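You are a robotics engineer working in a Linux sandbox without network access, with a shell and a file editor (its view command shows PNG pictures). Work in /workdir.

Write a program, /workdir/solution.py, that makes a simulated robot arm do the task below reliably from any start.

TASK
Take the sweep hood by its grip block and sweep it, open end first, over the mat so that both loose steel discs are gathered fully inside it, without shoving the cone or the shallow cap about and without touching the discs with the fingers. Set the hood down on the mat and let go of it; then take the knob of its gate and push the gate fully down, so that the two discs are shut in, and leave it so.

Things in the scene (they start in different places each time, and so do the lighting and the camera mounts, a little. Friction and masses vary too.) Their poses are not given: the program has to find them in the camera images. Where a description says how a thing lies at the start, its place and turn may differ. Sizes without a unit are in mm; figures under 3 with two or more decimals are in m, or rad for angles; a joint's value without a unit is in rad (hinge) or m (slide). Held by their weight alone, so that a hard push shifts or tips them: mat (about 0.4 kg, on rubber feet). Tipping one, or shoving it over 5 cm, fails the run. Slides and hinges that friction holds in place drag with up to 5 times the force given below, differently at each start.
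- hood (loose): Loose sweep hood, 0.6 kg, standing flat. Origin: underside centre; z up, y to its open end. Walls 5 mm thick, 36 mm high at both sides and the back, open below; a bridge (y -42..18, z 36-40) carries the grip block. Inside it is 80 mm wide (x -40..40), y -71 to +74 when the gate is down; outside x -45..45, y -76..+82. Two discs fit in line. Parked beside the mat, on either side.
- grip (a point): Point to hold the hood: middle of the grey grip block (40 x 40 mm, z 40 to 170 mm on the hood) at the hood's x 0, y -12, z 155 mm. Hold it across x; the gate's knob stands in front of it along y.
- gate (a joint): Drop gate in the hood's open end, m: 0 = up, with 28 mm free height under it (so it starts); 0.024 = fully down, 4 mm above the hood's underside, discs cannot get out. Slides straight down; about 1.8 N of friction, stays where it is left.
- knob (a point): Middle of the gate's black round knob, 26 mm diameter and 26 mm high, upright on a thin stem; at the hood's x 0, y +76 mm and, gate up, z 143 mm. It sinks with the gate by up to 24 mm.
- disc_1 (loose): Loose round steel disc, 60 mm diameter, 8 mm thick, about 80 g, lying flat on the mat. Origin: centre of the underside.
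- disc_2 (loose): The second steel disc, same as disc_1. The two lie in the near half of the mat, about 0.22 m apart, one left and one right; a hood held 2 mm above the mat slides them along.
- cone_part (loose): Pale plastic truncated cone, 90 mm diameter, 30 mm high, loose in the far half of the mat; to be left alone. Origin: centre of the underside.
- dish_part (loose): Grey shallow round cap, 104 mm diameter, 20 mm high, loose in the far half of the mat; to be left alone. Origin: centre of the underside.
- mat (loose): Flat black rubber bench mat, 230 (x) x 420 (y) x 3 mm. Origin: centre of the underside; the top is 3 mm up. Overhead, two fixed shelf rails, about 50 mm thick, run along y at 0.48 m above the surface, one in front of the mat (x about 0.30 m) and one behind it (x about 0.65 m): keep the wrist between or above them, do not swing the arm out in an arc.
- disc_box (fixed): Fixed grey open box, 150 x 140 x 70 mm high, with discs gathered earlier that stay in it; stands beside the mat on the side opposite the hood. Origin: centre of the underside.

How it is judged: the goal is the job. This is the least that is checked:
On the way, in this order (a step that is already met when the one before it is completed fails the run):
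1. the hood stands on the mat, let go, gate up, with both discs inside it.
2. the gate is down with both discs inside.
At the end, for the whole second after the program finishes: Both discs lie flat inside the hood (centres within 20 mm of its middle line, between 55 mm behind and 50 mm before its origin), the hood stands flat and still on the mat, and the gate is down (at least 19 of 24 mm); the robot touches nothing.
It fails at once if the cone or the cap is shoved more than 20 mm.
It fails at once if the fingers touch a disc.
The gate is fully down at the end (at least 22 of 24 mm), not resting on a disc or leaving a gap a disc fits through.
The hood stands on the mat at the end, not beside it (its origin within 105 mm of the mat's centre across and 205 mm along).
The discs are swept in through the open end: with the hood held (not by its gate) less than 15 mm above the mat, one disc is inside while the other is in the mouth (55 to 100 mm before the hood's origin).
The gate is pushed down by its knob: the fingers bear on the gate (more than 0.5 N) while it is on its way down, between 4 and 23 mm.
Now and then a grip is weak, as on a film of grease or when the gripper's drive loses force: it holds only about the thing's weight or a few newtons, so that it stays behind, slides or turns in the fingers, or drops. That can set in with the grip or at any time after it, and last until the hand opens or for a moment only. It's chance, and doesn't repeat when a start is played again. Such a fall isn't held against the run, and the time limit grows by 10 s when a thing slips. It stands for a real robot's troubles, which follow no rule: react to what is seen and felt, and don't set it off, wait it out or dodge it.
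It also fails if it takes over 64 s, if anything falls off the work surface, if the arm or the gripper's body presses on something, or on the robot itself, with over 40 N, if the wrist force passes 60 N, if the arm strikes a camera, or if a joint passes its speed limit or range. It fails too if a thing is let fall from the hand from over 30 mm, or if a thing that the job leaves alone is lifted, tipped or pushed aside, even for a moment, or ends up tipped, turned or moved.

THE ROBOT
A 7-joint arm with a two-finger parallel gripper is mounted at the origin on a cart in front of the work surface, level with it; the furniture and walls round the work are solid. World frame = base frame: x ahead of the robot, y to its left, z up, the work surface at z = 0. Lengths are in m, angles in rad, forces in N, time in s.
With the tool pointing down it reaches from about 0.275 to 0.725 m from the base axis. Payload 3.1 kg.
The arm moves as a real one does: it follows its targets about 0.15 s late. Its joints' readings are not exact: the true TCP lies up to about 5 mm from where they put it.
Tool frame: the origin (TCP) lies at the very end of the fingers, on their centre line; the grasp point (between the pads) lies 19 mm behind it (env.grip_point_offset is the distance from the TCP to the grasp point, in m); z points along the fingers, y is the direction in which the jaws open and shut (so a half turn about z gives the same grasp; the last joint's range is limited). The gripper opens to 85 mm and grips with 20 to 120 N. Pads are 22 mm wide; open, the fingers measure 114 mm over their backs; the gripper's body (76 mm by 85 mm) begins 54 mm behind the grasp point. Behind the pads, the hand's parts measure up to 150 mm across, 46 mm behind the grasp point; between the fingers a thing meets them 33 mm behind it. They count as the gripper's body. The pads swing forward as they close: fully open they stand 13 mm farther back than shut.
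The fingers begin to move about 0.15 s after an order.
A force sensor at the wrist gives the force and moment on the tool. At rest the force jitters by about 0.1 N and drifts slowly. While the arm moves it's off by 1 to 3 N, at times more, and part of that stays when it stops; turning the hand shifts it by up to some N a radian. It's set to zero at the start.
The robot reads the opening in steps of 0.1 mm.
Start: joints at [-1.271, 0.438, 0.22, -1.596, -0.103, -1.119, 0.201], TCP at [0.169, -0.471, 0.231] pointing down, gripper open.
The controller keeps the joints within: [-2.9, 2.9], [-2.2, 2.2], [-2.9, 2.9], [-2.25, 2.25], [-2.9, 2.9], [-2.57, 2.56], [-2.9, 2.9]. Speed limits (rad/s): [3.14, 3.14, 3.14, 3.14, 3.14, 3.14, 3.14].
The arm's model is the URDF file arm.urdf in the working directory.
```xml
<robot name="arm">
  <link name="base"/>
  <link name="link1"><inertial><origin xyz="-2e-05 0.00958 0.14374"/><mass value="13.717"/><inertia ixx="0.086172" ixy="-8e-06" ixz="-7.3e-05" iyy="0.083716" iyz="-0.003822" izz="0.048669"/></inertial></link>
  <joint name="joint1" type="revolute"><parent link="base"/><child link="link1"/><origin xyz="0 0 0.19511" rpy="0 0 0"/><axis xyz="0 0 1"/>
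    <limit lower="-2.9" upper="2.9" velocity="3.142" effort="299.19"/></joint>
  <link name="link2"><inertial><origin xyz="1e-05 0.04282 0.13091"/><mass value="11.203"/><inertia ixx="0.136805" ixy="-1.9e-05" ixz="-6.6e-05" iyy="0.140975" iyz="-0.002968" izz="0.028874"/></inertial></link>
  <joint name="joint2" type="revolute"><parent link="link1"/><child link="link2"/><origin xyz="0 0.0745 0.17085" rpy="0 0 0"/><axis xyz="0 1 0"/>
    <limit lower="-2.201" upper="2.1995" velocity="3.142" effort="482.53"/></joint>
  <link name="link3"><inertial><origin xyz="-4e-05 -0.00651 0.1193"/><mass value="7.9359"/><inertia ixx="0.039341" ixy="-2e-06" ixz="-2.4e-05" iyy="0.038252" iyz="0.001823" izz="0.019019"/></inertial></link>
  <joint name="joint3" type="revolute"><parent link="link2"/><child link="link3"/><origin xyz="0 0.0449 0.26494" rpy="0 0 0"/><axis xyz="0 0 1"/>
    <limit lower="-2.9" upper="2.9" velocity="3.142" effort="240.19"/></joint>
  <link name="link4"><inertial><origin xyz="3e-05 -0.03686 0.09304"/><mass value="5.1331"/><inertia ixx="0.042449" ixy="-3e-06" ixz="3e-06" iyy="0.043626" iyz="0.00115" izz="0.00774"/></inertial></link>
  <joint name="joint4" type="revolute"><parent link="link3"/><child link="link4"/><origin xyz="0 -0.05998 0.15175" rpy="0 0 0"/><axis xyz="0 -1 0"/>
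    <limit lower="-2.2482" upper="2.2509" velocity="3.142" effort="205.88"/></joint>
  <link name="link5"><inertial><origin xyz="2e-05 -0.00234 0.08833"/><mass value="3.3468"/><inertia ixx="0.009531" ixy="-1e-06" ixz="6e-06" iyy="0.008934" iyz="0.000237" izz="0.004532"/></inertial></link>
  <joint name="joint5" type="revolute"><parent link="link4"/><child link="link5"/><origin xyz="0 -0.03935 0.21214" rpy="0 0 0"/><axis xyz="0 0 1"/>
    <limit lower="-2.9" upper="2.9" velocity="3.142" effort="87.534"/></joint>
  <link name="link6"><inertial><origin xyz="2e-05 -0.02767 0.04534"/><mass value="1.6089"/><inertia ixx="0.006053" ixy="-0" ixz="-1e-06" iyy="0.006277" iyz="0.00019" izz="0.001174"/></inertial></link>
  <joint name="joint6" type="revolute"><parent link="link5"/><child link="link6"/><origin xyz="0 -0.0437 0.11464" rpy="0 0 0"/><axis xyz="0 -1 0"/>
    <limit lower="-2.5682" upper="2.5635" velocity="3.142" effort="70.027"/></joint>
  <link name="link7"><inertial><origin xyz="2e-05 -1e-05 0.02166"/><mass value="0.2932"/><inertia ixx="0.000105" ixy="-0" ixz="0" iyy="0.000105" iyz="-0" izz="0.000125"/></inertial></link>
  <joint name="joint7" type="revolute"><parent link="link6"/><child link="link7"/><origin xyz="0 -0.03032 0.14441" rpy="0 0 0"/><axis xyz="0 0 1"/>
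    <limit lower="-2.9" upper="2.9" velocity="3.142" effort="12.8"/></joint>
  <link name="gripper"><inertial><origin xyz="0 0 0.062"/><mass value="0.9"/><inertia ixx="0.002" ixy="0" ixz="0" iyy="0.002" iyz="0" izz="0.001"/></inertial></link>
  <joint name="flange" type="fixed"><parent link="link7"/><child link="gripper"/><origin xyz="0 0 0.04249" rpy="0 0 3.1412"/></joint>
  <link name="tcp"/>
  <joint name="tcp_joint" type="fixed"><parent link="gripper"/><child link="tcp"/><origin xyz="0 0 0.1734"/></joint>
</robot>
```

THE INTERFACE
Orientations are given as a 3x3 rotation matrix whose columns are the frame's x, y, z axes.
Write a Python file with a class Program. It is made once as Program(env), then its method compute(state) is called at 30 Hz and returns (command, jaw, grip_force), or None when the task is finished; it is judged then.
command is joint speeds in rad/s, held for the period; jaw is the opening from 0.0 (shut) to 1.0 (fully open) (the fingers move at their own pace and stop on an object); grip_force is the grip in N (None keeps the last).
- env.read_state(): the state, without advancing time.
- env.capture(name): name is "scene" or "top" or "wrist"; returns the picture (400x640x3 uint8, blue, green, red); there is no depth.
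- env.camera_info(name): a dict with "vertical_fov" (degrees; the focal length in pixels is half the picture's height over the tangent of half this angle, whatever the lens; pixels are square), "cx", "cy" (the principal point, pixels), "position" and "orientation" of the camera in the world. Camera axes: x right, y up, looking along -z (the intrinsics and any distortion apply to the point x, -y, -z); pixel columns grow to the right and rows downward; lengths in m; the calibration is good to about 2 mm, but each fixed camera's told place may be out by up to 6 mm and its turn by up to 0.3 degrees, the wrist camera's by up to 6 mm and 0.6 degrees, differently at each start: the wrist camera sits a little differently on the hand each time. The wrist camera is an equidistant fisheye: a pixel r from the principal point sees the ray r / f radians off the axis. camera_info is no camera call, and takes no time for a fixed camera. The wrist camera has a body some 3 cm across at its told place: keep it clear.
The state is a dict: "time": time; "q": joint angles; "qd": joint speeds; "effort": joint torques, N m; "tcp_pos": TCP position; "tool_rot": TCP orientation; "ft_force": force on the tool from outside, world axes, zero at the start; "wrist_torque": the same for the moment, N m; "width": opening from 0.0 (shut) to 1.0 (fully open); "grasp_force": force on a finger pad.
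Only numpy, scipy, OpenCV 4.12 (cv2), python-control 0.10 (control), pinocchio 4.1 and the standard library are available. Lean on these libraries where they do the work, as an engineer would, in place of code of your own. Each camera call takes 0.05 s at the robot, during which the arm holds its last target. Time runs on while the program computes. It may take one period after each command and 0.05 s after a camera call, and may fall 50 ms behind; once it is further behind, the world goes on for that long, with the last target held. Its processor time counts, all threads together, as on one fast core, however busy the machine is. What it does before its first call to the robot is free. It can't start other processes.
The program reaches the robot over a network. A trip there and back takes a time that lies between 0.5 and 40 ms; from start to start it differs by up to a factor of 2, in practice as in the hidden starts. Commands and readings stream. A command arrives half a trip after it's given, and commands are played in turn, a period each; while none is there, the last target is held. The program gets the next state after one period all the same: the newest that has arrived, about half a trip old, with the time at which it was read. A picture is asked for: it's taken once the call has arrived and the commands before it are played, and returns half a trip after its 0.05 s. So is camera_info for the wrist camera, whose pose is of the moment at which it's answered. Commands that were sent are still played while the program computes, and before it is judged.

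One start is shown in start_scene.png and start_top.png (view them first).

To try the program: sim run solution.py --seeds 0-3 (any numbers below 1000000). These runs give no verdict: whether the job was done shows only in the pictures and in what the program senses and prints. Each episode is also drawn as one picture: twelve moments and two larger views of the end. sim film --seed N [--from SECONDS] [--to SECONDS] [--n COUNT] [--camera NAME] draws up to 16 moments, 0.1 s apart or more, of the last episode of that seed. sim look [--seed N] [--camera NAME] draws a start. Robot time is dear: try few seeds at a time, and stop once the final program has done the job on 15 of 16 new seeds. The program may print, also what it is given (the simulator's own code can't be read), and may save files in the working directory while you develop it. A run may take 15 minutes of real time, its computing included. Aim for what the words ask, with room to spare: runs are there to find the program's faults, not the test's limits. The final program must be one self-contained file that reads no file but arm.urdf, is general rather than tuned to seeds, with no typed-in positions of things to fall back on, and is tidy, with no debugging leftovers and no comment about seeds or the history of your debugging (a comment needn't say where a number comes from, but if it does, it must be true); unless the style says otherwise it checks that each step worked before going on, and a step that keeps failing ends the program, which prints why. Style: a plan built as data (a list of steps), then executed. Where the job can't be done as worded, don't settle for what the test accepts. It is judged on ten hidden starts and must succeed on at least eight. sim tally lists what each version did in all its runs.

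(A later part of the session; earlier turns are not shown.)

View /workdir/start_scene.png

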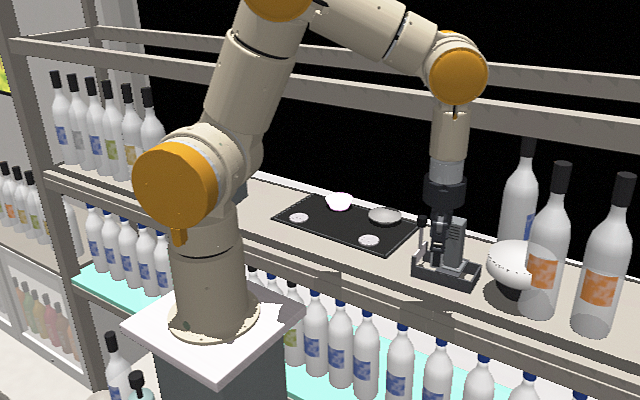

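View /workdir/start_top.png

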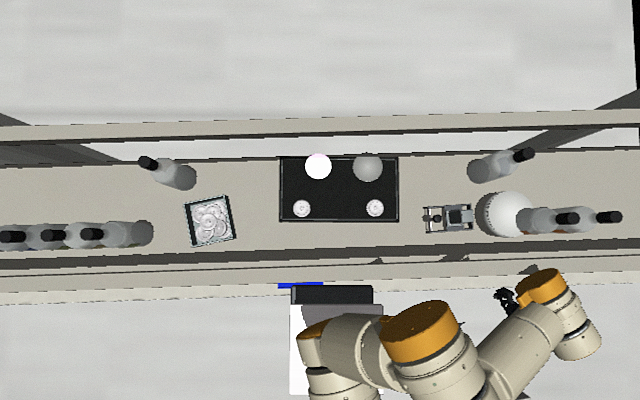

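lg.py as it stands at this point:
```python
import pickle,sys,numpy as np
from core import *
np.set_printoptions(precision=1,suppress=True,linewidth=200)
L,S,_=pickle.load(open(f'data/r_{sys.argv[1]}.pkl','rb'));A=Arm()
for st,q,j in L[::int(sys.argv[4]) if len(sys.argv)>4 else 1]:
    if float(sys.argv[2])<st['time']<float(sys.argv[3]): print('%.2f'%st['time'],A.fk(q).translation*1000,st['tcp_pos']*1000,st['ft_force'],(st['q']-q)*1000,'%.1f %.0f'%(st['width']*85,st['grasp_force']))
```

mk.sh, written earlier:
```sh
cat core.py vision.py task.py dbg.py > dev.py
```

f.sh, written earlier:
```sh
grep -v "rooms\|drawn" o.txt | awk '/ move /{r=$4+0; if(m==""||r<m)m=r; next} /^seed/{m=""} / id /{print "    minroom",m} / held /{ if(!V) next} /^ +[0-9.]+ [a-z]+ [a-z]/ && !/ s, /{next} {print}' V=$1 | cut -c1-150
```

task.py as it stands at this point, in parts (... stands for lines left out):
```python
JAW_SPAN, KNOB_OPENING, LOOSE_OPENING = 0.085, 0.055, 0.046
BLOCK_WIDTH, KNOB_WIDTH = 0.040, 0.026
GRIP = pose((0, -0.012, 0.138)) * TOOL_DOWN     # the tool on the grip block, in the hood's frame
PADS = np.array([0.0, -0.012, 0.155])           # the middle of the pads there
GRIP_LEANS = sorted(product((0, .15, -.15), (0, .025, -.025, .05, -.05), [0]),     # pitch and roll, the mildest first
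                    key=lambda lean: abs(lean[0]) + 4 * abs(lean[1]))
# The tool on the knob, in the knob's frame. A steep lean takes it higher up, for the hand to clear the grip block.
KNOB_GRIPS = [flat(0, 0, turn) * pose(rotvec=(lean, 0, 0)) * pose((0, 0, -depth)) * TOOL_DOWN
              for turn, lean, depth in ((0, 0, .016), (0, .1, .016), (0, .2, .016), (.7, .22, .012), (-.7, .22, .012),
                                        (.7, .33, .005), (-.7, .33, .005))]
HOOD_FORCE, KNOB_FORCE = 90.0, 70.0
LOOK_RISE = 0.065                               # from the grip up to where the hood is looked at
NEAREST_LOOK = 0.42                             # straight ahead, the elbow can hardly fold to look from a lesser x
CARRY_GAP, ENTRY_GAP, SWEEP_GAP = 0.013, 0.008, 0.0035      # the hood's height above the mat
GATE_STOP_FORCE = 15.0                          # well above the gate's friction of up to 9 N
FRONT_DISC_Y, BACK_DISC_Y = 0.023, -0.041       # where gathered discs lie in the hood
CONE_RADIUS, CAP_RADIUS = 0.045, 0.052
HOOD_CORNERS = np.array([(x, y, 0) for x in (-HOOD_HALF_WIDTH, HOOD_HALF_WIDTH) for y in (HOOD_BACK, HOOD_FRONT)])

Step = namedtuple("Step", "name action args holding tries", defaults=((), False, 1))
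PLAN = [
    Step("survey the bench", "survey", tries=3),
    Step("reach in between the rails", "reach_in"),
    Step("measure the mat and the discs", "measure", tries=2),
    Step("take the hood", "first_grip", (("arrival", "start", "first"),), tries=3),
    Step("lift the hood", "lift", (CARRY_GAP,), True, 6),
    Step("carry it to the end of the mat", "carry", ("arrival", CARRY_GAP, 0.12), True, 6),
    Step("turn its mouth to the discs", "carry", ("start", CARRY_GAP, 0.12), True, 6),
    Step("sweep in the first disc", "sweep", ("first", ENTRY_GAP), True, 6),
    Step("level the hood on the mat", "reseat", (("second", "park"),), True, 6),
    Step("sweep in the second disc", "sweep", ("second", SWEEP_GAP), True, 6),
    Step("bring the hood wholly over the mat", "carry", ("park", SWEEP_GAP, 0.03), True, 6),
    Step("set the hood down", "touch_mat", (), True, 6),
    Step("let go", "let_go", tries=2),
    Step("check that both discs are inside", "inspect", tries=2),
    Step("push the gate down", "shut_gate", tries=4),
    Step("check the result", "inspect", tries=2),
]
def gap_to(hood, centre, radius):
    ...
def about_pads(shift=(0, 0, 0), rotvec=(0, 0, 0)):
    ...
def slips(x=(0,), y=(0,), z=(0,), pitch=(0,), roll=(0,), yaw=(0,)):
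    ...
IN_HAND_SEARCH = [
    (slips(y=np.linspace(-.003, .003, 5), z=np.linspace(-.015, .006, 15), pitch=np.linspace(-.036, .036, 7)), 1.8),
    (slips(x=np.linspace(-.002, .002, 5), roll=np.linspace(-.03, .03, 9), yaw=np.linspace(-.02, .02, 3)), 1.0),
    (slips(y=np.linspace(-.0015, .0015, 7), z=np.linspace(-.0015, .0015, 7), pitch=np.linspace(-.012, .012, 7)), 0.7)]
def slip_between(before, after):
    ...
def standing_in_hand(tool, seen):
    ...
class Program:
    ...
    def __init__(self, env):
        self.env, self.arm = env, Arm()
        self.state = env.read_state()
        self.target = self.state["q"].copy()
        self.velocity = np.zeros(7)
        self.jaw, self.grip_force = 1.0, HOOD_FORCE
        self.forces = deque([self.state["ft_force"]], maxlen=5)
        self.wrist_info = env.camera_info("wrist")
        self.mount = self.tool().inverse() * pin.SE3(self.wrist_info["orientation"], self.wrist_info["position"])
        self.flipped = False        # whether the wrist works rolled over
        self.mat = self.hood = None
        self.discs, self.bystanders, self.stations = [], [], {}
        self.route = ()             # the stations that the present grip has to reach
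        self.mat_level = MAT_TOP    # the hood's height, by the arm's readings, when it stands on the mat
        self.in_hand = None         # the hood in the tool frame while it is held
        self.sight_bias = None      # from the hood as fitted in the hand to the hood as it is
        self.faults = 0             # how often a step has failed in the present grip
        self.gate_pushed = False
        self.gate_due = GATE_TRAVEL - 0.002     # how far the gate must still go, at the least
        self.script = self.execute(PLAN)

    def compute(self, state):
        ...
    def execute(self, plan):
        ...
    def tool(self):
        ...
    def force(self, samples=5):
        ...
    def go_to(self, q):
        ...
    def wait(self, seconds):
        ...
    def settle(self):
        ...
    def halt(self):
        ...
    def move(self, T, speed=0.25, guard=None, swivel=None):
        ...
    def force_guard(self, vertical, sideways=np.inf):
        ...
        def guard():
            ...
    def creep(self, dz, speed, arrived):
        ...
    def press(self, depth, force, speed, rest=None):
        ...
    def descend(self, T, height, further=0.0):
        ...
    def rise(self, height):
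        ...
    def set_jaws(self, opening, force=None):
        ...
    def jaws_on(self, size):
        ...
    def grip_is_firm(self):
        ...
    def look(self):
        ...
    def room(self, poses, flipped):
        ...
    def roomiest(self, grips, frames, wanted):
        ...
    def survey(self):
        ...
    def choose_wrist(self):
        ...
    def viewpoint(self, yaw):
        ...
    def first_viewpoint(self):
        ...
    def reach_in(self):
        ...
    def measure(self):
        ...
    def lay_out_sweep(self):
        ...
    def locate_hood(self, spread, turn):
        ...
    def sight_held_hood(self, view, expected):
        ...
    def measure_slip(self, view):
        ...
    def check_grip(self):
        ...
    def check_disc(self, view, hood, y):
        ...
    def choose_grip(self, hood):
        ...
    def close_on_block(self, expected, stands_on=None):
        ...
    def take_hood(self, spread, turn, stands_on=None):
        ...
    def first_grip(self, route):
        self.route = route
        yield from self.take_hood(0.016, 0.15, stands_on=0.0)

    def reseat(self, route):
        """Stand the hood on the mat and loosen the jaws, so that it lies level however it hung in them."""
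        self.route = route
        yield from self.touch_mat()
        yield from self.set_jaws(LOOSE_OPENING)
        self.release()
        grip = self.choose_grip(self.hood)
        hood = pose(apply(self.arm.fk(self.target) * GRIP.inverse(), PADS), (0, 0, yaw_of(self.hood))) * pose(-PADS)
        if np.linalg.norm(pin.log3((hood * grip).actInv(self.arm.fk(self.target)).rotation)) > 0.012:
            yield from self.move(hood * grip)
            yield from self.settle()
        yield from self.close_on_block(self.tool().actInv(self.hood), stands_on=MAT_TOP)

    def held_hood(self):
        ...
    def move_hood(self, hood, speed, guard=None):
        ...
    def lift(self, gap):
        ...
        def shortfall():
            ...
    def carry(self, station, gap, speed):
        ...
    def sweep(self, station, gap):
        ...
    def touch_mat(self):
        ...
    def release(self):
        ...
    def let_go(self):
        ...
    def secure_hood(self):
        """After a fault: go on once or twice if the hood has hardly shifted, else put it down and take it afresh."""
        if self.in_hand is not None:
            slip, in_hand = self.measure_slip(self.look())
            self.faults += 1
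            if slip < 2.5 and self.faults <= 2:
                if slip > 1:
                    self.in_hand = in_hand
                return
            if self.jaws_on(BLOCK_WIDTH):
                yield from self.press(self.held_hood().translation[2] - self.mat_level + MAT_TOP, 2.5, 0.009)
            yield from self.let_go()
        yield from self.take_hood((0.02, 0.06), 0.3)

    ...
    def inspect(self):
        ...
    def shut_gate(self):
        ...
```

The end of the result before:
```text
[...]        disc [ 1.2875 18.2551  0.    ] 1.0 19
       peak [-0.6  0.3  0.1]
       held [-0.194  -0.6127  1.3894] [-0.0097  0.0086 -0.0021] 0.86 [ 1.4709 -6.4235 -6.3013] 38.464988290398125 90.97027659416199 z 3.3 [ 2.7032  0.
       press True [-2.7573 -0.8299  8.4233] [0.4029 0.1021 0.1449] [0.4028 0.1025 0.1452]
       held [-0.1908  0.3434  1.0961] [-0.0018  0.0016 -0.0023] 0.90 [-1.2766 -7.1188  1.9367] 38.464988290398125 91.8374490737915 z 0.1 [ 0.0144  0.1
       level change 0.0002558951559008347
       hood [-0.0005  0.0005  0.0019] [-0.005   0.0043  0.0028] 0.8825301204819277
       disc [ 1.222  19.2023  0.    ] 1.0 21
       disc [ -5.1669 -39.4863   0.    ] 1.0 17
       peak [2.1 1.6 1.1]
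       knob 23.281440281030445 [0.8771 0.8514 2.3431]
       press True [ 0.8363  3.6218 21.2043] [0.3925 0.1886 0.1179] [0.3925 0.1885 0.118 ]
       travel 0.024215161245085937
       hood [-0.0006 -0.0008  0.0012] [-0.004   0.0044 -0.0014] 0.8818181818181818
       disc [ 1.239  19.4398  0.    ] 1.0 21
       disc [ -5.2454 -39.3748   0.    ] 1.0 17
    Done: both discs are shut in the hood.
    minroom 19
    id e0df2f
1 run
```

```bash
cd /workdir && python3 lg.py e0df2f 10.1 12.0 2; python3 - <<'E'
import pickle,glob,numpy as np,os
for f in sorted(glob.glob('data/r_*.pkl'),key=os.path.getmtime):
    L,S,_=pickle.load(open(f,'rb'))
    t=np.array([s['time'] for s,_,_ in L]);G=np.array([s['grasp_force'] for s,_,_ in L]);W=np.array([s['width'] for s,_,_ in L])*85;J=np.array([j for _,_,j in L])
    ok=(J==0)&(W>36)&(W<39.5);ok&=np.roll(ok,4)
    ev=[];i=0
    while i<len(t):
        if ok[i] and G[i]<86:
            j=i
            while j<len(t) and ok[j] and G[j]<86:j+=1
            ev.append('%.1f-%.1f min%.0f'%(t[i],t[j-1],G[i:j].min()));i=j
        i+=1
    print(f[7:13],'grip at %.1f'%t[ok][0],ev)
E
```

```text
10.13 [ 430.5 -350.7  138. ] [ 430.6 -350.7  138.1] [ 1.5 -5.5  0.4] [ 0.  -0.3  0.1 -0.1  0.   0.2 -0.5] 64.8 0
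10.20 [ 430.5 -350.7  138. ] [ 430.6 -350.7  138.1] [ 1.4 -5.6  0.4] [ 0.  -0.3  0.1 -0.1  0.   0.2 -0.5] 55.1 0
10.27 [ 430.5 -350.7  138. ] [ 430.6 -350.7  138.1] [ 1.4 -5.6  0.2] [ 0.  -0.3  0.1 -0.2 -0.   0.3 -0.5] 45.0 0
10.33 [ 430.5 -350.7  138. ] [ 431.1 -351.2  138.8] [ 4.4 -7.3 -3.6] [ 0.1 -1.3 -0.1  0.2 -0.1  1.3  0. ] 38.6 93
10.40 [ 430.5 -350.7  138. ] [ 431.1 -351.1  138.5] [ 3.4 -4.9 11.1] [ 0.2 -0.6  0.1  0.4 -0.4  0.9 -0.2] 38.6 95
10.47 [ 430.5 -350.7  138. ] [ 431.  -351.1  138.5] [ 2.7 -4.2  8.7] [ 0.  -0.6  0.1  0.5 -0.3  0.7 -0.3] 38.6 94
10.71 [ 430.5 -350.7  138.8] [ 431.  -351.1  138.5] [ 2.5 -5.2  6.1] [ 0.1  0.4 -0.  -0.5 -0.6  2.8 -0.1] 38.6 94
10.78 [ 430.5 -350.7  140.5] [ 431.  -351.1  138.5] [ 2.7 -5.3  6. ] [ 0.1  2.6 -0.  -2.3 -1.3  6.7  0.4] 38.6 94
10.84 [ 430.5 -350.7  142.2] [ 431.  -351.1  138.5] [ 2.3 -5.4  6. ] [ 0.1  4.8 -0.  -4.2 -1.9 10.7  0.9] 38.6 94
10.91 [ 430.5 -350.7  143.8] [ 431.  -351.1  138.5] [ 2.5 -5.3  6.1] [ 0.   6.9 -0.  -6.  -2.4 14.6  1.4] 38.6 94
10.97 [ 430.5 -350.7  145.5] [ 430.9 -351.   138.5] [ 4.2 -7.1  2.7] [-0.   9.1  0.1 -7.6 -3.1 17.7  1.9] 38.6 94
11.04 [ 430.5 -350.7  147.2] [ 429.5 -350.2  138.5] [ 2.8 -6.4  0.6] [-0.1 11.3  0.  -9.5 -3.4 17.3  2.5] 38.6 93
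11.11 [ 430.5 -350.7  148.8] [ 427.6 -349.2  139.1] [ 1.5 -5.1 -6.6] [ -0.2  12.6   0.1 -10.8  -3.8  14.1   2.9] 38.6 92
11.18 [ 430.5 -350.7  150.5] [ 427.3 -349.4  141.4] [ 1.  -5.8 -6.4] [ -0.2  11.7   0.  -10.2  -4.4  12.    2.2] 38.6 92
11.24 [ 430.5 -350.7  152.2] [ 428.6 -350.5  144.8] [ 1.2 -6.3 -5.9] [-0.2  9.6  0.  -8.3 -5.  12.4  1.9] 38.6 92
11.31 [ 430.5 -350.7  153.8] [ 429.4 -350.9  147.8] [ 2.  -5.9 -6.3] [-0.3  7.8  0.  -6.8 -4.  11.9  1.6] 38.6 92
11.38 [ 430.5 -350.7  155.5] [ 429.7 -350.8  150.2] [ 1.6 -5.4 -6.2] [-0.2  6.7  0.  -6.4 -3.1 11.2  1.4] 38.6 92
11.44 [ 430.5 -350.7  157.2] [ 429.8 -350.7  152.1] [ 1.3 -5.4 -6.1] [-0.3  6.2  0.  -6.3 -2.6 10.9  1.2] 38.6 90
11.51 [ 430.5 -350.7  154.5] [ 429.9 -350.8  154. ] [ 1.5 -5.7 -4.6] [-0.3  0.5  0.  -0.9 -0.9  0.2 -0.1] 38.8 69
11.57 [ 430.5 -350.7  154.5] [ 430.2 -351.   155.8] [ 1.4 -5.1 -5.5] [-0.3 -1.7 -0.   1.2 -0.3 -3.  -0.5] 38.4 98
11.64 [ 430.5 -350.7  154.5] [ 430.6 -351.1  156. ] [ 2.6 -6.5 -5.6] [-0.  -1.8  0.   1.6 -0.3 -2.7 -0.5] 38.4 98
11.71 [ 430.5 -350.7  154.5] [ 430.1 -350.4  155.4] [ 1.3 -4.9 -6.5] [ 0.3 -1.3  0.1  0.8 -0.  -3.3 -0.5] 38.4 98
11.78 [ 430.5 -350.7  154.5] [ 430.7 -350.9  156. ] [ 2.2 -6.2 -5.5] [ 0.4 -1.9 -0.   1.6 -0.3 -2.8 -0.5] 38.4 98
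dded3d grip at 10.4 ['10.6-12.3 min34']
2a25c0 grip at 10.7 []
32c93e grip at 11.8 []
943dfa grip at 10.4 []
a5a0ff grip at 9.8 []
a0654f grip at 10.2 []
b199a7 grip at 10.3 []
3831a3 grip at 10.5 []
361052 grip at 10.4 []
4fa947 grip at 10.1 []
749adf grip at 10.7 []
f66568 grip at 10.2 []
abadf0 grip at 10.2 []
5c8fef grip at 10.3 []
c8882d grip at 9.6 []
86ff3d grip at 10.3 ['40.3-40.3 min32', '40.4-40.4 min47']
a4f224 grip at 10.7 []
17e857 grip at 11.0 []
3982fc grip at 10.4 []
b0775c grip at 10.7 ['11.1-11.5 min57']
e0df2f grip at 10.5 ['11.5-11.5 min69']
```

```bash
cd /workdir && python3 - <<'E'
s=open('task.py').read()
def rep(a,b):
    global s
    assert s.count(a)==1,(s.count(a),a)
    s=s.replace(a,b)
rep('''                if slip > 1:
                    self.in_hand = in_hand
                return
''','''                if slip > 1:
                    self.in_hand = in_hand
                if self.over_mat:
                    yield from self.reseat(self.route)
                return
''')
rep('''        self.route = route
        yield from self.touch_mat()
        yield from self.set_jaws(LOOSE_OPENING)
''','''        yield from self.touch_mat()
        self.route, self.over_mat = route, True
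        yield from self.set_jaws(LOOSE_OPENING)
''')
rep('''        self.mat_level = MAT_TOP  ''','''        self.over_mat = False       # whether the hood can be levelled on the mat
        self.mat_level = MAT_TOP  ''')
rep('''"""After a fault: go on once or twice if the hood has hardly shifted, else put it down and take it afresh."""''','''"""After a fault: allow for a small shift or level the hood again, else put it down and take it afresh."""''')
open('task.py','w').write(s)
E
sh mk.sh; cp dev.py emu.py; cat >> emu.py <<'E'
_c=Program.compute
def compute(self,state):
    r=_c(self,state)
    e=self.__dict__.setdefault('emu',[])
    if r is not None and self.over_mat and self.in_hand is not None:
        y=abs(state['tcp_pos'][1])
        if not e and y<0.06: e.append(state['time']); print('EMU',state['time'])
        if e and state['time']<e[0]+0.11: return r[0],0.485,r[2]
    return r
Program.compute=compute
E
sim run emu.py --seeds 402,403 > o.txt; sh f.sh 1 | cut -c1-110
```

```text
seed 402: ran (53.32 s, 2.56 s of it while the program computed)
  peaks (forces smoothed over 0.04 s; joint_speed as a share of its limit): {'wrist_N': 24.07, 'joint_speed': 
  printed:
       hood [0.4406 0.3687 0.    ] 0.16000000000000003 mat [0.5375 0.0119 0.    ] 0.0001444860992086544 0.0223
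       support [1.   0.83 0.91 0.92] [-0.0015 -0.0001  0.0083] [-0.0025 -0.0018 -0.0009]
       gap 0.03143661820279873 [0.4884 0.1233 0.    ] [ 0.4545 -0.1039  0.    ] -0.07943786337164532 -0.094036
       hood [0.0036 0.     0.0005] [-0.0092  0.0018  0.0043] 0.9457831325301205
       peak [0.4 0.7 1.5]
       held [-1.2935 -1.265   1.0026] [-0.0074  0.0127 -0.0026] 0.89 [3.181  0.8956 4.421 ] 38.464988290398125
       bias [1.0771 1.0234 0.0841] [ 0.0066 -0.0114  0.0026] level 0.003 0.004490728477593711 [ 0. -0.  0.]
       held [ 0.4622  0.0028 -0.3056] [ 0.0015 -0.0126  0.0016] 0.94 [ 2.6127  1.2036 -6.7808] 38.464988290398
       peak [-1.   2.2  0.8]
       held [ 0.2851 -0.1052  0.028 ] [-0.0015 -0.0053  0.0011] 0.92 [ 2.7414  0.977  -6.6284] 38.464988290398
       peak [-4.   1.8 -0.7]
       held [ 0.2761  0.3211 -0.3513] [ 0.0054 -0.0026 -0.0019] 0.88 [-0.4893  0.331  -6.4871] 38.464988290398
       held [ 0.2735  0.3008 -0.4536] [ 0.0057 -0.0025 -0.001 ] 0.90 [-0.58   -0.1313 -6.3713] 38.464988290398
       peak [ 1.   1.9 -1.3]
       held [ 0.221   0.0889 -0.5996] [ 0.0046 -0.0031 -0.0016] 0.88 [-0.4527  0.363  -6.5988] 38.464988290398
       disc [-0.7322 23.6605  0.    ] 1.0 23
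       press True [-0.3548  2.7068  8.4609] [0.4868 0.1582 0.1428] [0.4867 0.1579 0.1431]
       held [ 0.587   0.7319 -0.3697] [ 0.0079 -0.0087  0.0001] 0.88 [-0.7315  3.1299  2.1446] 38.464988290398
       level change 0.0017181814132521548
       held [ 0.1912 -0.2184 -1.4166] [ 0.008   0.0014 -0.0054] 0.88 [1.2532 0.5594 7.7792] 38.464988290398125
       bias [ 0.0001 -1.1429 -0.0845] [-0.0074 -0.0022  0.0054] level 0.006208909890845854 0.00469262084643884
       held [-0.1658 -0.1612  0.0182] [-0.0013  0.0034 -0.0024] 0.88 [-0.5268  0.3336 -6.1909] 38.464988290398
    EMU 26.1167
    26.7 s, sweep in the second disc: the grip has given way
       peak [ 1.2 -0.8 -1. ]
       held [  1.1336 -13.4358  -1.9112] [-0.0161 -0.0048  0.0128] 0.88 [ 1.0246 -6.2541  8.4381] 38.127576112
       press True [ 0.8007  3.186  -6.2408] [0.4751 0.0137 0.1486] [0.4731 0.0156 0.1466]
       hood [ 0.     -0.0111  0.0004] [ 0.0018 -0.0067 -0.0127] 0.9461077844311377
       peak [-0.7  0.5 -1.2]
       held [ 0.5856  0.6786 -0.0971] [ 0.0038  0.0019 -0.0047] 0.89 [-0.8051  0.0721  7.904 ] 38.464988290398
       held [-0.17   -0.1392  0.0756] [-0.0021  0.0006  0.0014] 0.89 [-0.9657  0.8011 -6.8975] 38.464988290398
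       peak [-0.7  1.4 -0.5]
       held [-0.0103 -0.1198  0.3739] [-0.0033 -0.0001  0.0023] 0.92 [-0.1932  1.3352 -6.497 ] 38.464988290398
       disc [-0.6993 19.1336  0.    ] 1.0 21
       peak [-1.9 -1.1  0.7]
       held [ 0.1634 -0.0213  0.1305] [-0.0012 -0.001   0.0006] 0.90 [-1.1121  0.2508 -6.7392] 38.464988290398
       press True [-2.1179 -2.4107 11.2186] [ 0.4832 -0.0775  0.1433] [ 0.4832 -0.077   0.1435]
       held [ 0.4517 -0.62    0.5784] [-0.0078 -0.0022  0.0039] 0.90 [-3.069  -2.2131  4.5004] 38.464988290398
       level change 0.0006496503242729452
       hood [ 0.0006  0.0003 -0.0006] [ 0.0008 -0.0094  0.0004] 0.9281437125748503
       disc [11.1138 20.1566  0.    ] 1.0 18
       disc [ 11.5548 -38.3033   0.    ] 1.0 16
       peak [-0.8  3.   1.2]
       knob 23.843793911007023 [0.4891 0.2329 4.9272]
       press True [-3.6235  0.8851 23.8056] [ 0.4813 -0.1679  0.1084] [ 0.4812 -0.1677  0.1086]
       travel 0.02430616784893047
       hood [ 0.001  -0.     -0.0009] [ 0.0018 -0.0057 -0.0084] 0.9335347432024169
       disc [10.5029 20.3481  0.    ] 1.0 20
       disc [ 11.5104 -38.046    0.    ] 1.0 16
    Done: both discs are shut in the hood.
    minroom 20
    id 433f0a
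seed 403: ran (47.44 s, 2.34 s of it while the program computed)
  peaks (forces smoothed over 0.04 s; joint_speed as a share of its limit): {'wrist_N': 40.42, 'joint_speed': 
  printed:
       hood [ 0.5266 -0.3463  0.    ] 0.2699999999999999 mat [0.5434 0.0029 0.    ] 0.01861068357437795 0.0018
       support [0.83 1.   0.87 0.9 ] [-0.0021 -0.0035  0.003 ] [-0.0009  0.0081  0.0001]
       gap 0.03193730436549883 [ 0.4825 -0.1037  0.    ] [0.4828 0.1085 0.    ] -0.05459416487056906 0.0892984
       hood [0.0041 0.0006 0.0014] [ 0.0001  0.0079 -0.0064] 0.9662576687116564
       peak [ 0.4  0.8 -1. ]
       held [-0.3368  0.5097  1.0446] [ 0.0026  0.0095 -0.0003] 0.94 [ 6.0067 -4.187   4.4434] 38.464988290398
       bias [ 0.1604 -0.1997 -0.0207] [-0.0013 -0.0084  0.0003] level 0.003 0.004390135582043844 [ 0. -0.  0.]
       held [ 0.1686 -0.063  -0.0421] [0.0006 0.0002 0.0022] 0.94 [ 5.2852 -4.1249 -6.6906] 38.464988290398125
       peak [-1.3 -1.9 -1.1]
       held [-0.1084 -0.254  -0.325 ] [ 0.0004  0.0019 -0.0021] 0.92 [ 4.5834 -4.8164 -6.5467] 38.464988290398
       held [-0.1608 -0.3413 -0.2836] [-0.0004  0.0035 -0.0016] 0.92 [ 4.5023 -4.3781 -6.8305] 38.464988290398
       peak [ 1.  -1.6  1.1]
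       held [-0.2947 -0.6905 -0.3499] [-0.0023  0.0046 -0.0015] 0.88 [ 4.3354 -4.7196 -6.507 ] 38.464988290398
       disc [ 0.3652 24.6441  0.    ] 1.0 23
       press True [-0.0088  2.2876  8.0424] [ 0.4826 -0.1388  0.1421] [ 0.4825 -0.1388  0.1424]
       held [-0.4652 -1.1719 -0.1962] [-0.0066  0.0054  0.0002] 0.89 [ 4.5555 -2.4466  1.7161] 38.464988290398
       level change 0.0010055240584894787
       held [-0.8071 -0.9454 -0.746 ] [-0.0047  0.0129  0.0025] 0.90 [ 4.0697 -3.7389  8.4039] 38.577459016393
       bias [0.6995 0.6778 0.0474] [ 0.0044 -0.0129 -0.0025] level 0.005395659640533318 0.004591303324446988 [
       held [ 0.0358  0.0143 -0.0015] [ 0.0003  0.0009 -0.0013] 0.89 [ 4.4972 -4.5413 -6.7789] 38.577459016393
    EMU 22.0333
    22.6 s, sweep in the second disc: the grip has given way
       peak [ 0.7 -1.2  1.8]
       held [ -0.555  -13.0249  -4.0553] [ 0.0036 -0.0032 -0.0177] 0.88 [-4.5215 12.0629 30.5243] 38.240046838
       press True [  9.0664 -13.8117 -30.8838] [ 0.4839 -0.008   0.1469] [ 0.4837 -0.0114  0.1468]
       hood [-0.0008 -0.0149 -0.001 ] [ 0.0004  0.0075 -0.0094] 0.9610778443113772
       peak [-1.6 -0.9 -1. ]
       held [-0.6698  0.26   -0.3809] [-0.0016  0.0128 -0.0022] 0.92 [-0.1694 -4.7451 12.3313] 38.464988290398
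       held [ 0.1211 -0.2038 -0.0479] [-0.0013 -0.0027 -0.001 ] 0.92 [ 4.5923 -4.7934 -6.4593] 38.464988290398
       peak [-0.7 -2.  -1.2]
       held [ 0.132  -0.3326 -0.3312] [-0.0002 -0.0009  0.0044] 0.91 [ 4.3598 -6.1102 -7.2024] 38.464988290398
       disc [ 0.2932 17.3943  0.    ] 1.0 19
       peak [-0.2  0.2  0.3]
       held [ 0.0647 -0.3672 -0.2356] [-0.0011 -0.0011  0.0022] 0.92 [ 4.4487 -6.333  -6.8518] 38.464988290398
       press True [-0.4943 -2.1649 11.8136] [0.4847 0.0795 0.143 ] [0.4846 0.0799 0.1432]
       held [-0.0236  0.3751 -0.1938] [ 0.0033 -0.0005  0.0021] 0.89 [ 4.0161 -8.3929  4.9766] 38.464988290398
       level change 0.0002720729074806999
       hood [-0.0008 -0.     -0.0002] [-0.0017  0.0083  0.0011] 0.9337349397590361
       disc [-1.2395 18.2564  0.    ] 1.0 19
       disc [ -3.5955 -40.1589   0.    ] 1.0 17
       peak [ 0.9 -1.1 -1.1]
       knob 23.95626463700234 [-1.3341  0.1237  6.7298]
       press True [-6.3925  1.0841 25.0814] [0.4823 0.1699 0.108 ] [0.4822 0.1698 0.1082]
       travel 0.02412286213433998
       hood [-0.0008 -0.0013 -0.0006] [-0.0025  0.008  -0.0027] 0.9219219219219219
       disc [-1.1221 18.6141  0.    ] 1.0 19
       disc [ -3.7193 -39.5236   0.    ] 1.0 17
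    Done: both discs are shut in the hood.
    minroom 20
    id 72278e
2 run
```

```bash
cd /workdir && python3 lg.py 72278e 21.95 23.6 1 | cut -c1-75,110-
```

```text
21.97 [482.7 -41.4 145.5] [482.8 -65.9 145.5] [ 3.7 -5.5 -5.8] [-49.2   5.7.6 91
22.00 [482.7 -36.5 145.5] [482.8 -61.3 145.5] [ 4.1 -6.  -6.2] [-50.    5.3.6 91
22.03 [482.7 -31.5 145.5] [482.8 -56.5 145.5] [ 4.  -5.4 -6.4] [-50.6   4.8.6 91
22.07 [482.7 -26.6 145.5] [482.8 -51.7 145.5] [ 4.1 -5.  -6.8] [-51.1   4.3.6 91
22.10 [482.7 -21.6 145.5] [482.8 -46.8 145.5] [ 3.7 -4.9 -5.7] [-51.5   3.8.6 91
22.13 [482.7 -16.7 145.5] [482.8 -41.9 145.5] [ 4.  -5.6 -6.8] [-51.8   3.3.6 91
22.17 [482.7 -11.8 145.5] [482.8 -37.  145.5] [ 3.9 -5.8 -6.7] [-51.9   2.8.6 91
22.20 [482.7  -6.9 145.5] [482.8 -32.1 145.5] [ 4.6 -5.2 -6.2] [-51.9   2.3.6 91
22.23 [482.7  -2.1 145.5] [482.8 -27.1 145.5] [ 4.4 -4.9 -2. ] [-51.7   1.8.9 5
22.27 [482.6 -19.6 145.5] [483.2 -22.2 145.7] [ 5.2 -4.8 -1.2] [-5.   0.1 -
22.30 [482.6 -19.6 145.5] [483.2 -17.4 145.9] [ 3.9 -5.9  0.5] [ 5.1 -0.8 -
22.33 [482.6 -19.6 145.5] [483.3 -12.6 146. ] [ 2.7 -4.8 -1. ] [14.3 -1.2  
22.37 [482.6 -19.6 145.5] [483.2  -9.7 146.2] [ 0.  -2.9  2.7] [18.8 -1.9  
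22.40 [482.6 -19.6 145.5] [483.4 -10.3 146.5] [-3.1  5.8 15.6] [16.7 -2.5  
22.43 [482.6 -19.6 145.5] [483.8 -11.  146.7] [-4.4  9.6 30.4] [14.4 -2.2  
22.47 [482.6 -19.6 145.5] [483.5 -10.7 146.5] [-3.3 10.9 25.8] [13.9 -2.4  
22.50 [482.6 -19.6 145.5] [483.6 -10.9 146.6] [-3.8 11.4 27.1] [12.9 -2.6  
22.53 [482.6 -19.6 145.5] [483.8 -11.4 146.8] [-5.7 14.4 35.7] [11.6 -2.6  
22.57 [482.6 -19.6 145.5] [483.7 -11.5 146.8] [-5.4 14.  33.6] [11.3 -2.8  
22.77 [484.7  -3.3 148.1] [483.7 -11.4 146.8] [-5.2 13.7 33.7] [-10.9   2.7.2 92
22.80 [484.7  -3.3 148.1] [483.7 -11.4 146.8] [-5.4 13.8 34.1] [-11.    2.7.2 92
22.83 [484.7  -3.3 148.1] [483.7 -11.3 146.8] [-4.5 12.3 31. ] [-11.    2.7.2 92
22.87 [483.6 -11.1 146.8] [483.5 -11.  146.8] [-0.7  5.6 18.1] [ 0.4 -0.  -
22.90 [483.6 -11.1 146.8] [483.2 -10.2 146.7] [ 4.6 -4.7 -3.5] [ 2.1 -0.3 -
22.93 [483.6 -11.1 146.8] [482.8  -9.1 146.6] [ 2.5 -8.  -1.7] [ 4.3 -0.5  
22.97 [483.6 -11.1 146.8] [483.4  -8.3 147. ] [ 4.7 -5.  -6. ] [ 5.2 -1.2  
23.00 [483.6 -11.1 146.8] [483.8  -8.1 147. ] [ 5.5 -3.7 -5.2] [ 5.  -1.   
23.03 [483.6 -11.1 146.8] [483.9  -8.1 146.9] [ 4.2 -0.4  1.7] [ 4.6 -0.6  
23.07 [483.6 -11.1 146.8] [483.9  -8.1 147. ] [ 4.9 -3.3 -3.3] [ 4.9 -1.   
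23.10 [483.6 -11.1 146.8] [483.8  -8.  147. ] [ 5.  -3.2 -3.8] [ 5.  -1.   
23.13 [483.6 -11.1 146.8] [483.9  -8.  146.9] [ 4.5 -1.7 -0.4] [ 4.8 -0.7  
23.17 [483.6 -11.1 146.8] [483.9  -8.1 147. ] [ 4.6 -2.8 -1.9] [ 4.8 -0.9  
23.20 [483.6 -11.1 146.8] [483.8  -8.1 147. ] [ 4.3 -3.  -2.8] [ 4.8 -1.   
23.23 [483.6 -11.1 146.8] [483.9  -8.1 146.9] [ 4.1 -1.6 -0.6] [ 4.6 -0.8  
23.27 [483.6 -11.1 146.8] [483.9  -8.3 147. ] [ 3.8 -0.9  1.2] [ 4.1 -0.9  
23.30 [483.6 -11.1 146.8] [483.9  -8.5 147.1] [ 3.7 -0.4  2.2] [ 3.7 -1.1  
23.33 [483.6 -11.1 146.8] [483.9  -8.7 147. ] [ 5.6 -3.8 -5. ] [ 3.4 -1.   
23.37 [483.6 -11.1 146.8] [483.6  -9.5 146.9] [ 4.2 -5.  -0.6] [ 2.4 -0.8  
23.40 [483.6 -11.1 146.8] [483.8 -10.2 147. ] [ 5.  -5.6  0.2] [ 1.4 -1.   
23.43 [483.6 -11.1 146.8] [483.9 -10.2 147.1] [ 5.1 -5.2  0.2] [ 1.  -1.1  
23.47 [483.6 -11.1 146.8] [483.8 -10.1 147. ] [ 4.9 -4.7 -0.2] [ 1.  -1.   
23.50 [483.6 -11.1 146.8] [483.8 -10.3 147. ] [ 5.1 -5.  -0.2] [ 0.6 -1.   
23.53 [483.6 -11.1 146.8] [483.8 -10.6 147.1] [ 4.9 -5.4  0. ] [ 0.3 -1.   
23.57 [483.6 -11.1 146.8] [483.8 -10.6 147. ] [ 4.8 -4.9 -0. ] [ 0.1 -1.
```

```bash
cd /workdir && python3 - <<'E'
import re
s=open('task.py').read()
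def rep(a,b):
    global s
    assert s.count(a)==1,(s.count(a),a)
    s=s.replace(a,b)
s=re.sub(r'    def halt\(self\):.*?\n\n    def move','''    def retarget(self, goal):
        """Bring the target to `goal` as fast as is safe for the joints."""
        for q in np.linspace(self.target, goal, 2 + int(np.abs(goal - self.target).max() / (1.5 * DT)))[1:]:
            yield from self.go_to(q)

    def halt(self):
        """Brake, and stay where the arm comes to rest rather than where its target has got to."""
        moving = self.state["qd"]
        yield from self.retarget(self.state["q"] + 0.05 * moving)
        if np.abs(moving).max() > 0.05:
            for _ in range(6):
                if self.state["qd"] @ moving < 0.3 * moving @ moving:
                    break
                yield
            yield from self.retarget(self.state["q"])
        yield from self.settle()

    def move''',s,count=1,flags=re.S)
rep('''            if self.jaws_on(BLOCK_WIDTH):
                yield from self.press(''','''            if self.jaws_on(BLOCK_WIDTH) and self.force()[2] < -HOOD_WEIGHT / 3:
                yield from self.press(''')
rep('''HOOD_FORCE, KNOB_FORCE = 90.0, 70.0
''','''HOOD_FORCE, KNOB_FORCE = 90.0, 70.0
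HOOD_WEIGHT = 5.9
''')
open('task.py','w').write(s)
E
sh mk.sh; cp dev.py emu.py; cat >> emu.py <<'E'
_c=Program.compute
def compute(self,state):
    r=_c(self,state)
    e=self.__dict__.setdefault('emu',[])
    if r is not None and self.over_mat and self.in_hand is not None:
        y=abs(state['tcp_pos'][1]);z=(self.tool()*self.in_hand).translation[2]-self.mat_level
        if not e and z>.0015: e.append(state['time']); print('EMU',state['time'])
        if len(e)==1 and y<0.06: e.append(state['time']); print('EMU',state['time'])
        if e and state['time']<e[-1]+0.11: return r[0],0.485,r[2]
    return r
Program.compute=compute
E
sim run emu.py --seeds 403 > o.txt; sh f.sh 1 | cut -c1-110
```

```text
seed 403: ran (51.48 s, 2.95 s of it while the program computed)
  peaks (forces smoothed over 0.04 s; joint_speed as a share of its limit): {'wrist_N': 28.53, 'joint_speed': 
  printed:
       hood [ 0.5266 -0.3463  0.    ] 0.2699999999999999 mat [0.5434 0.0029 0.    ] 0.01861068357437795 0.0018
       support [0.83 1.   0.88 0.9 ] [-0.0021 -0.0034  0.003 ] [-0.001   0.008   0.0001]
       gap 0.03193210340886047 [ 0.4825 -0.1037  0.    ] [0.4828 0.1085 0.    ] -0.05460465694008045 0.0893043
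       hood [0.0043 0.0008 0.0015] [ 0.0006  0.0089 -0.0057] 0.9723926380368099
       peak [ 0.3  0.7 -1. ]
       held [-0.2295  0.5814  1.1701] [ 0.0033  0.0096 -0.0005] 0.94 [ 6.3144 -4.2302  4.6684] 38.464988290398
       bias [ 0.0406 -0.2737 -0.0275] [-0.0018 -0.0083  0.0005] level 0.003 0.004568049792156107 [-0. -0.  0.]
       held [ 0.1942 -0.3457 -0.0564] [-0.0021 -0.0003  0.0025] 0.94 [ 5.3896 -4.4127 -6.6126] 38.464988290398
       peak [-1.5  1.6 -1.1]
       held [-0.1429 -0.6543 -0.6187] [-0.0013  0.0028 -0.0038] 0.90 [ 4.5713 -4.7096 -6.522 ] 38.464988290398
       held [-0.1424 -0.6644 -0.4182] [-0.0027  0.0024 -0.0024] 0.91 [ 4.5633 -4.3893 -6.6989] 38.464988290398
       peak [ 1.2 -1.7  0.8]
       held [-0.2413 -0.8068 -0.5834] [-0.0027  0.0032 -0.0022] 0.88 [ 4.3365 -4.68   -6.4694] 38.464988290398
       disc [ 0.3513 24.6955 -0.    ] 1.0 23
       press True [-0.0661  2.0813  7.9713] [ 0.4826 -0.1388  0.1422] [ 0.4825 -0.1388  0.1424]
       held [-0.4494 -1.1989 -0.5156] [-0.0058  0.0044  0.0011] 0.87 [ 4.5052 -2.5347  1.5912] 38.464988290398
       level change 0.0009998213082910564
       held [-0.8073 -0.6299 -1.0753] [-0.0036  0.0127  0.0038] 0.90 [ 4.6315 -4.4034  8.6731] 38.577459016393
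       bias [0.646  0.5645 0.0375] [ 0.0036 -0.0124 -0.0038] level 0.005567871100447153 0.004634516428256352 [
    EMU 20.0833
       held [-1.8561  1.3401 -5.4068] [ 0.0068  0.0102 -0.0009] 0.92 [-3.2257 -1.2267 13.8453] 38.240046838407
    20.6 s, sweep in the second disc: the hood has slipped
       held [-1.8105  1.3918 -5.4654] [ 0.0079  0.0096 -0.0007] 0.91 [-3.2257 -1.2267 13.8453] 38.240046838407
       press True [  8.0995  -3.5376 -19.7244] [ 0.4822 -0.1399  0.1482] [ 0.4821 -0.1395  0.148 ]
       held [ 0.2362 -0.2274 -0.0274] [-0.002  -0.0004 -0.0014] 0.86 [ 4.5764 -5.1781 -5.0096] 38.240046838407
       level change 0.000249170897649152
       held [ 0.1463 -0.9904 -0.5195] [0.0031 0.0175 0.0032] 0.91 [-3.5891 -3.7075 17.443 ] 38.24004683840749 
       bias [ 1.4739 -0.4704 -0.0348] [-0.003  -0.015  -0.0024] level 0.004883687325905495 0.00447789821605409
       held [ 0.1505 -0.3143  0.367 ] [-0.005   0.0005 -0.0024] 0.91 [ 4.6351 -4.777  -6.7145] 38.127576112412
    EMU 25.525
    26.2 s, sweep in the second disc: the grip has given way
       peak [-0.9 -1.   0.8]
       held [  0.1284 -13.1408  -3.7333] [-0.0096 -0.0014 -0.0261] 0.89 [ 0.8959 -4.2021  7.2371] 37.902634660
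       hood [-0.0012 -0.0123  0.    ] [-0.0011  0.0073 -0.0285] 0.9457831325301205
       peak [-0.8 -0.9 -1.6]
       held [-0.7459 -0.164  -0.0563] [-0.0025  0.0126  0.0031] 0.92 [ 2.0998 -4.7806  8.5108] 38.464988290398
       held [ 0.1413 -0.0739 -0.0198] [-0.0002 -0.0009 -0.0001] 0.91 [ 4.3767 -4.8303 -6.6807] 38.464988290398
       peak [ 0.4 -2.1  0.8]
       held [ 0.128  -0.5139 -0.0271] [-0.0036 -0.0009 -0.0019] 0.91 [ 4.3398 -5.8153 -7.1339] 38.464988290398
       disc [ 0.4452 18.632  -0.    ] 1.0 21
       peak [-0.2 -0.2 -0.4]
       held [ 0.1335 -0.6045 -0.2901] [-0.0028 -0.0006 -0.0015] 0.88 [ 4.1891 -6.2102 -6.9522] 38.464988290398
       press True [-2.5254  2.1091 14.6125] [0.4843 0.0807 0.1427] [0.4843 0.0803 0.1429]
       held [ 0.1737 -0.7648  0.1229] [-0.0046 -0.0008 -0.001 ] 0.91 [ 1.7772 -4.1391  7.6638] 38.464988290398
       level change 0.0005601848711858344
       hood [-0.0014 -0.0001 -0.0004] [-0.0028  0.0082  0.0003] 0.9341317365269461
       disc [-0.6735 18.2589  0.    ] 1.0 19
       disc [ -2.6134 -39.9308   0.    ] 1.0 17
       peak [-1.3 -0.9 -1.5]
       knob 23.95626463700234 [-0.9446  0.0035  6.9007]
       press True [-5.0234  0.5202 22.3058] [0.4819 0.1709 0.1081] [0.4818 0.1708 0.1083]
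       travel 0.024032370072781195
       hood [-0.0007 -0.0013 -0.0008] [-0.0021  0.007  -0.0026] 0.9039039039039038
       disc [-0.5828 18.6646  0.    ] 1.0 19
       disc [ -1.9368 -39.4794   0.    ] 1.0 17
    Done: both discs are shut in the hood.
    minroom 20
    id 72278e
1 run
```

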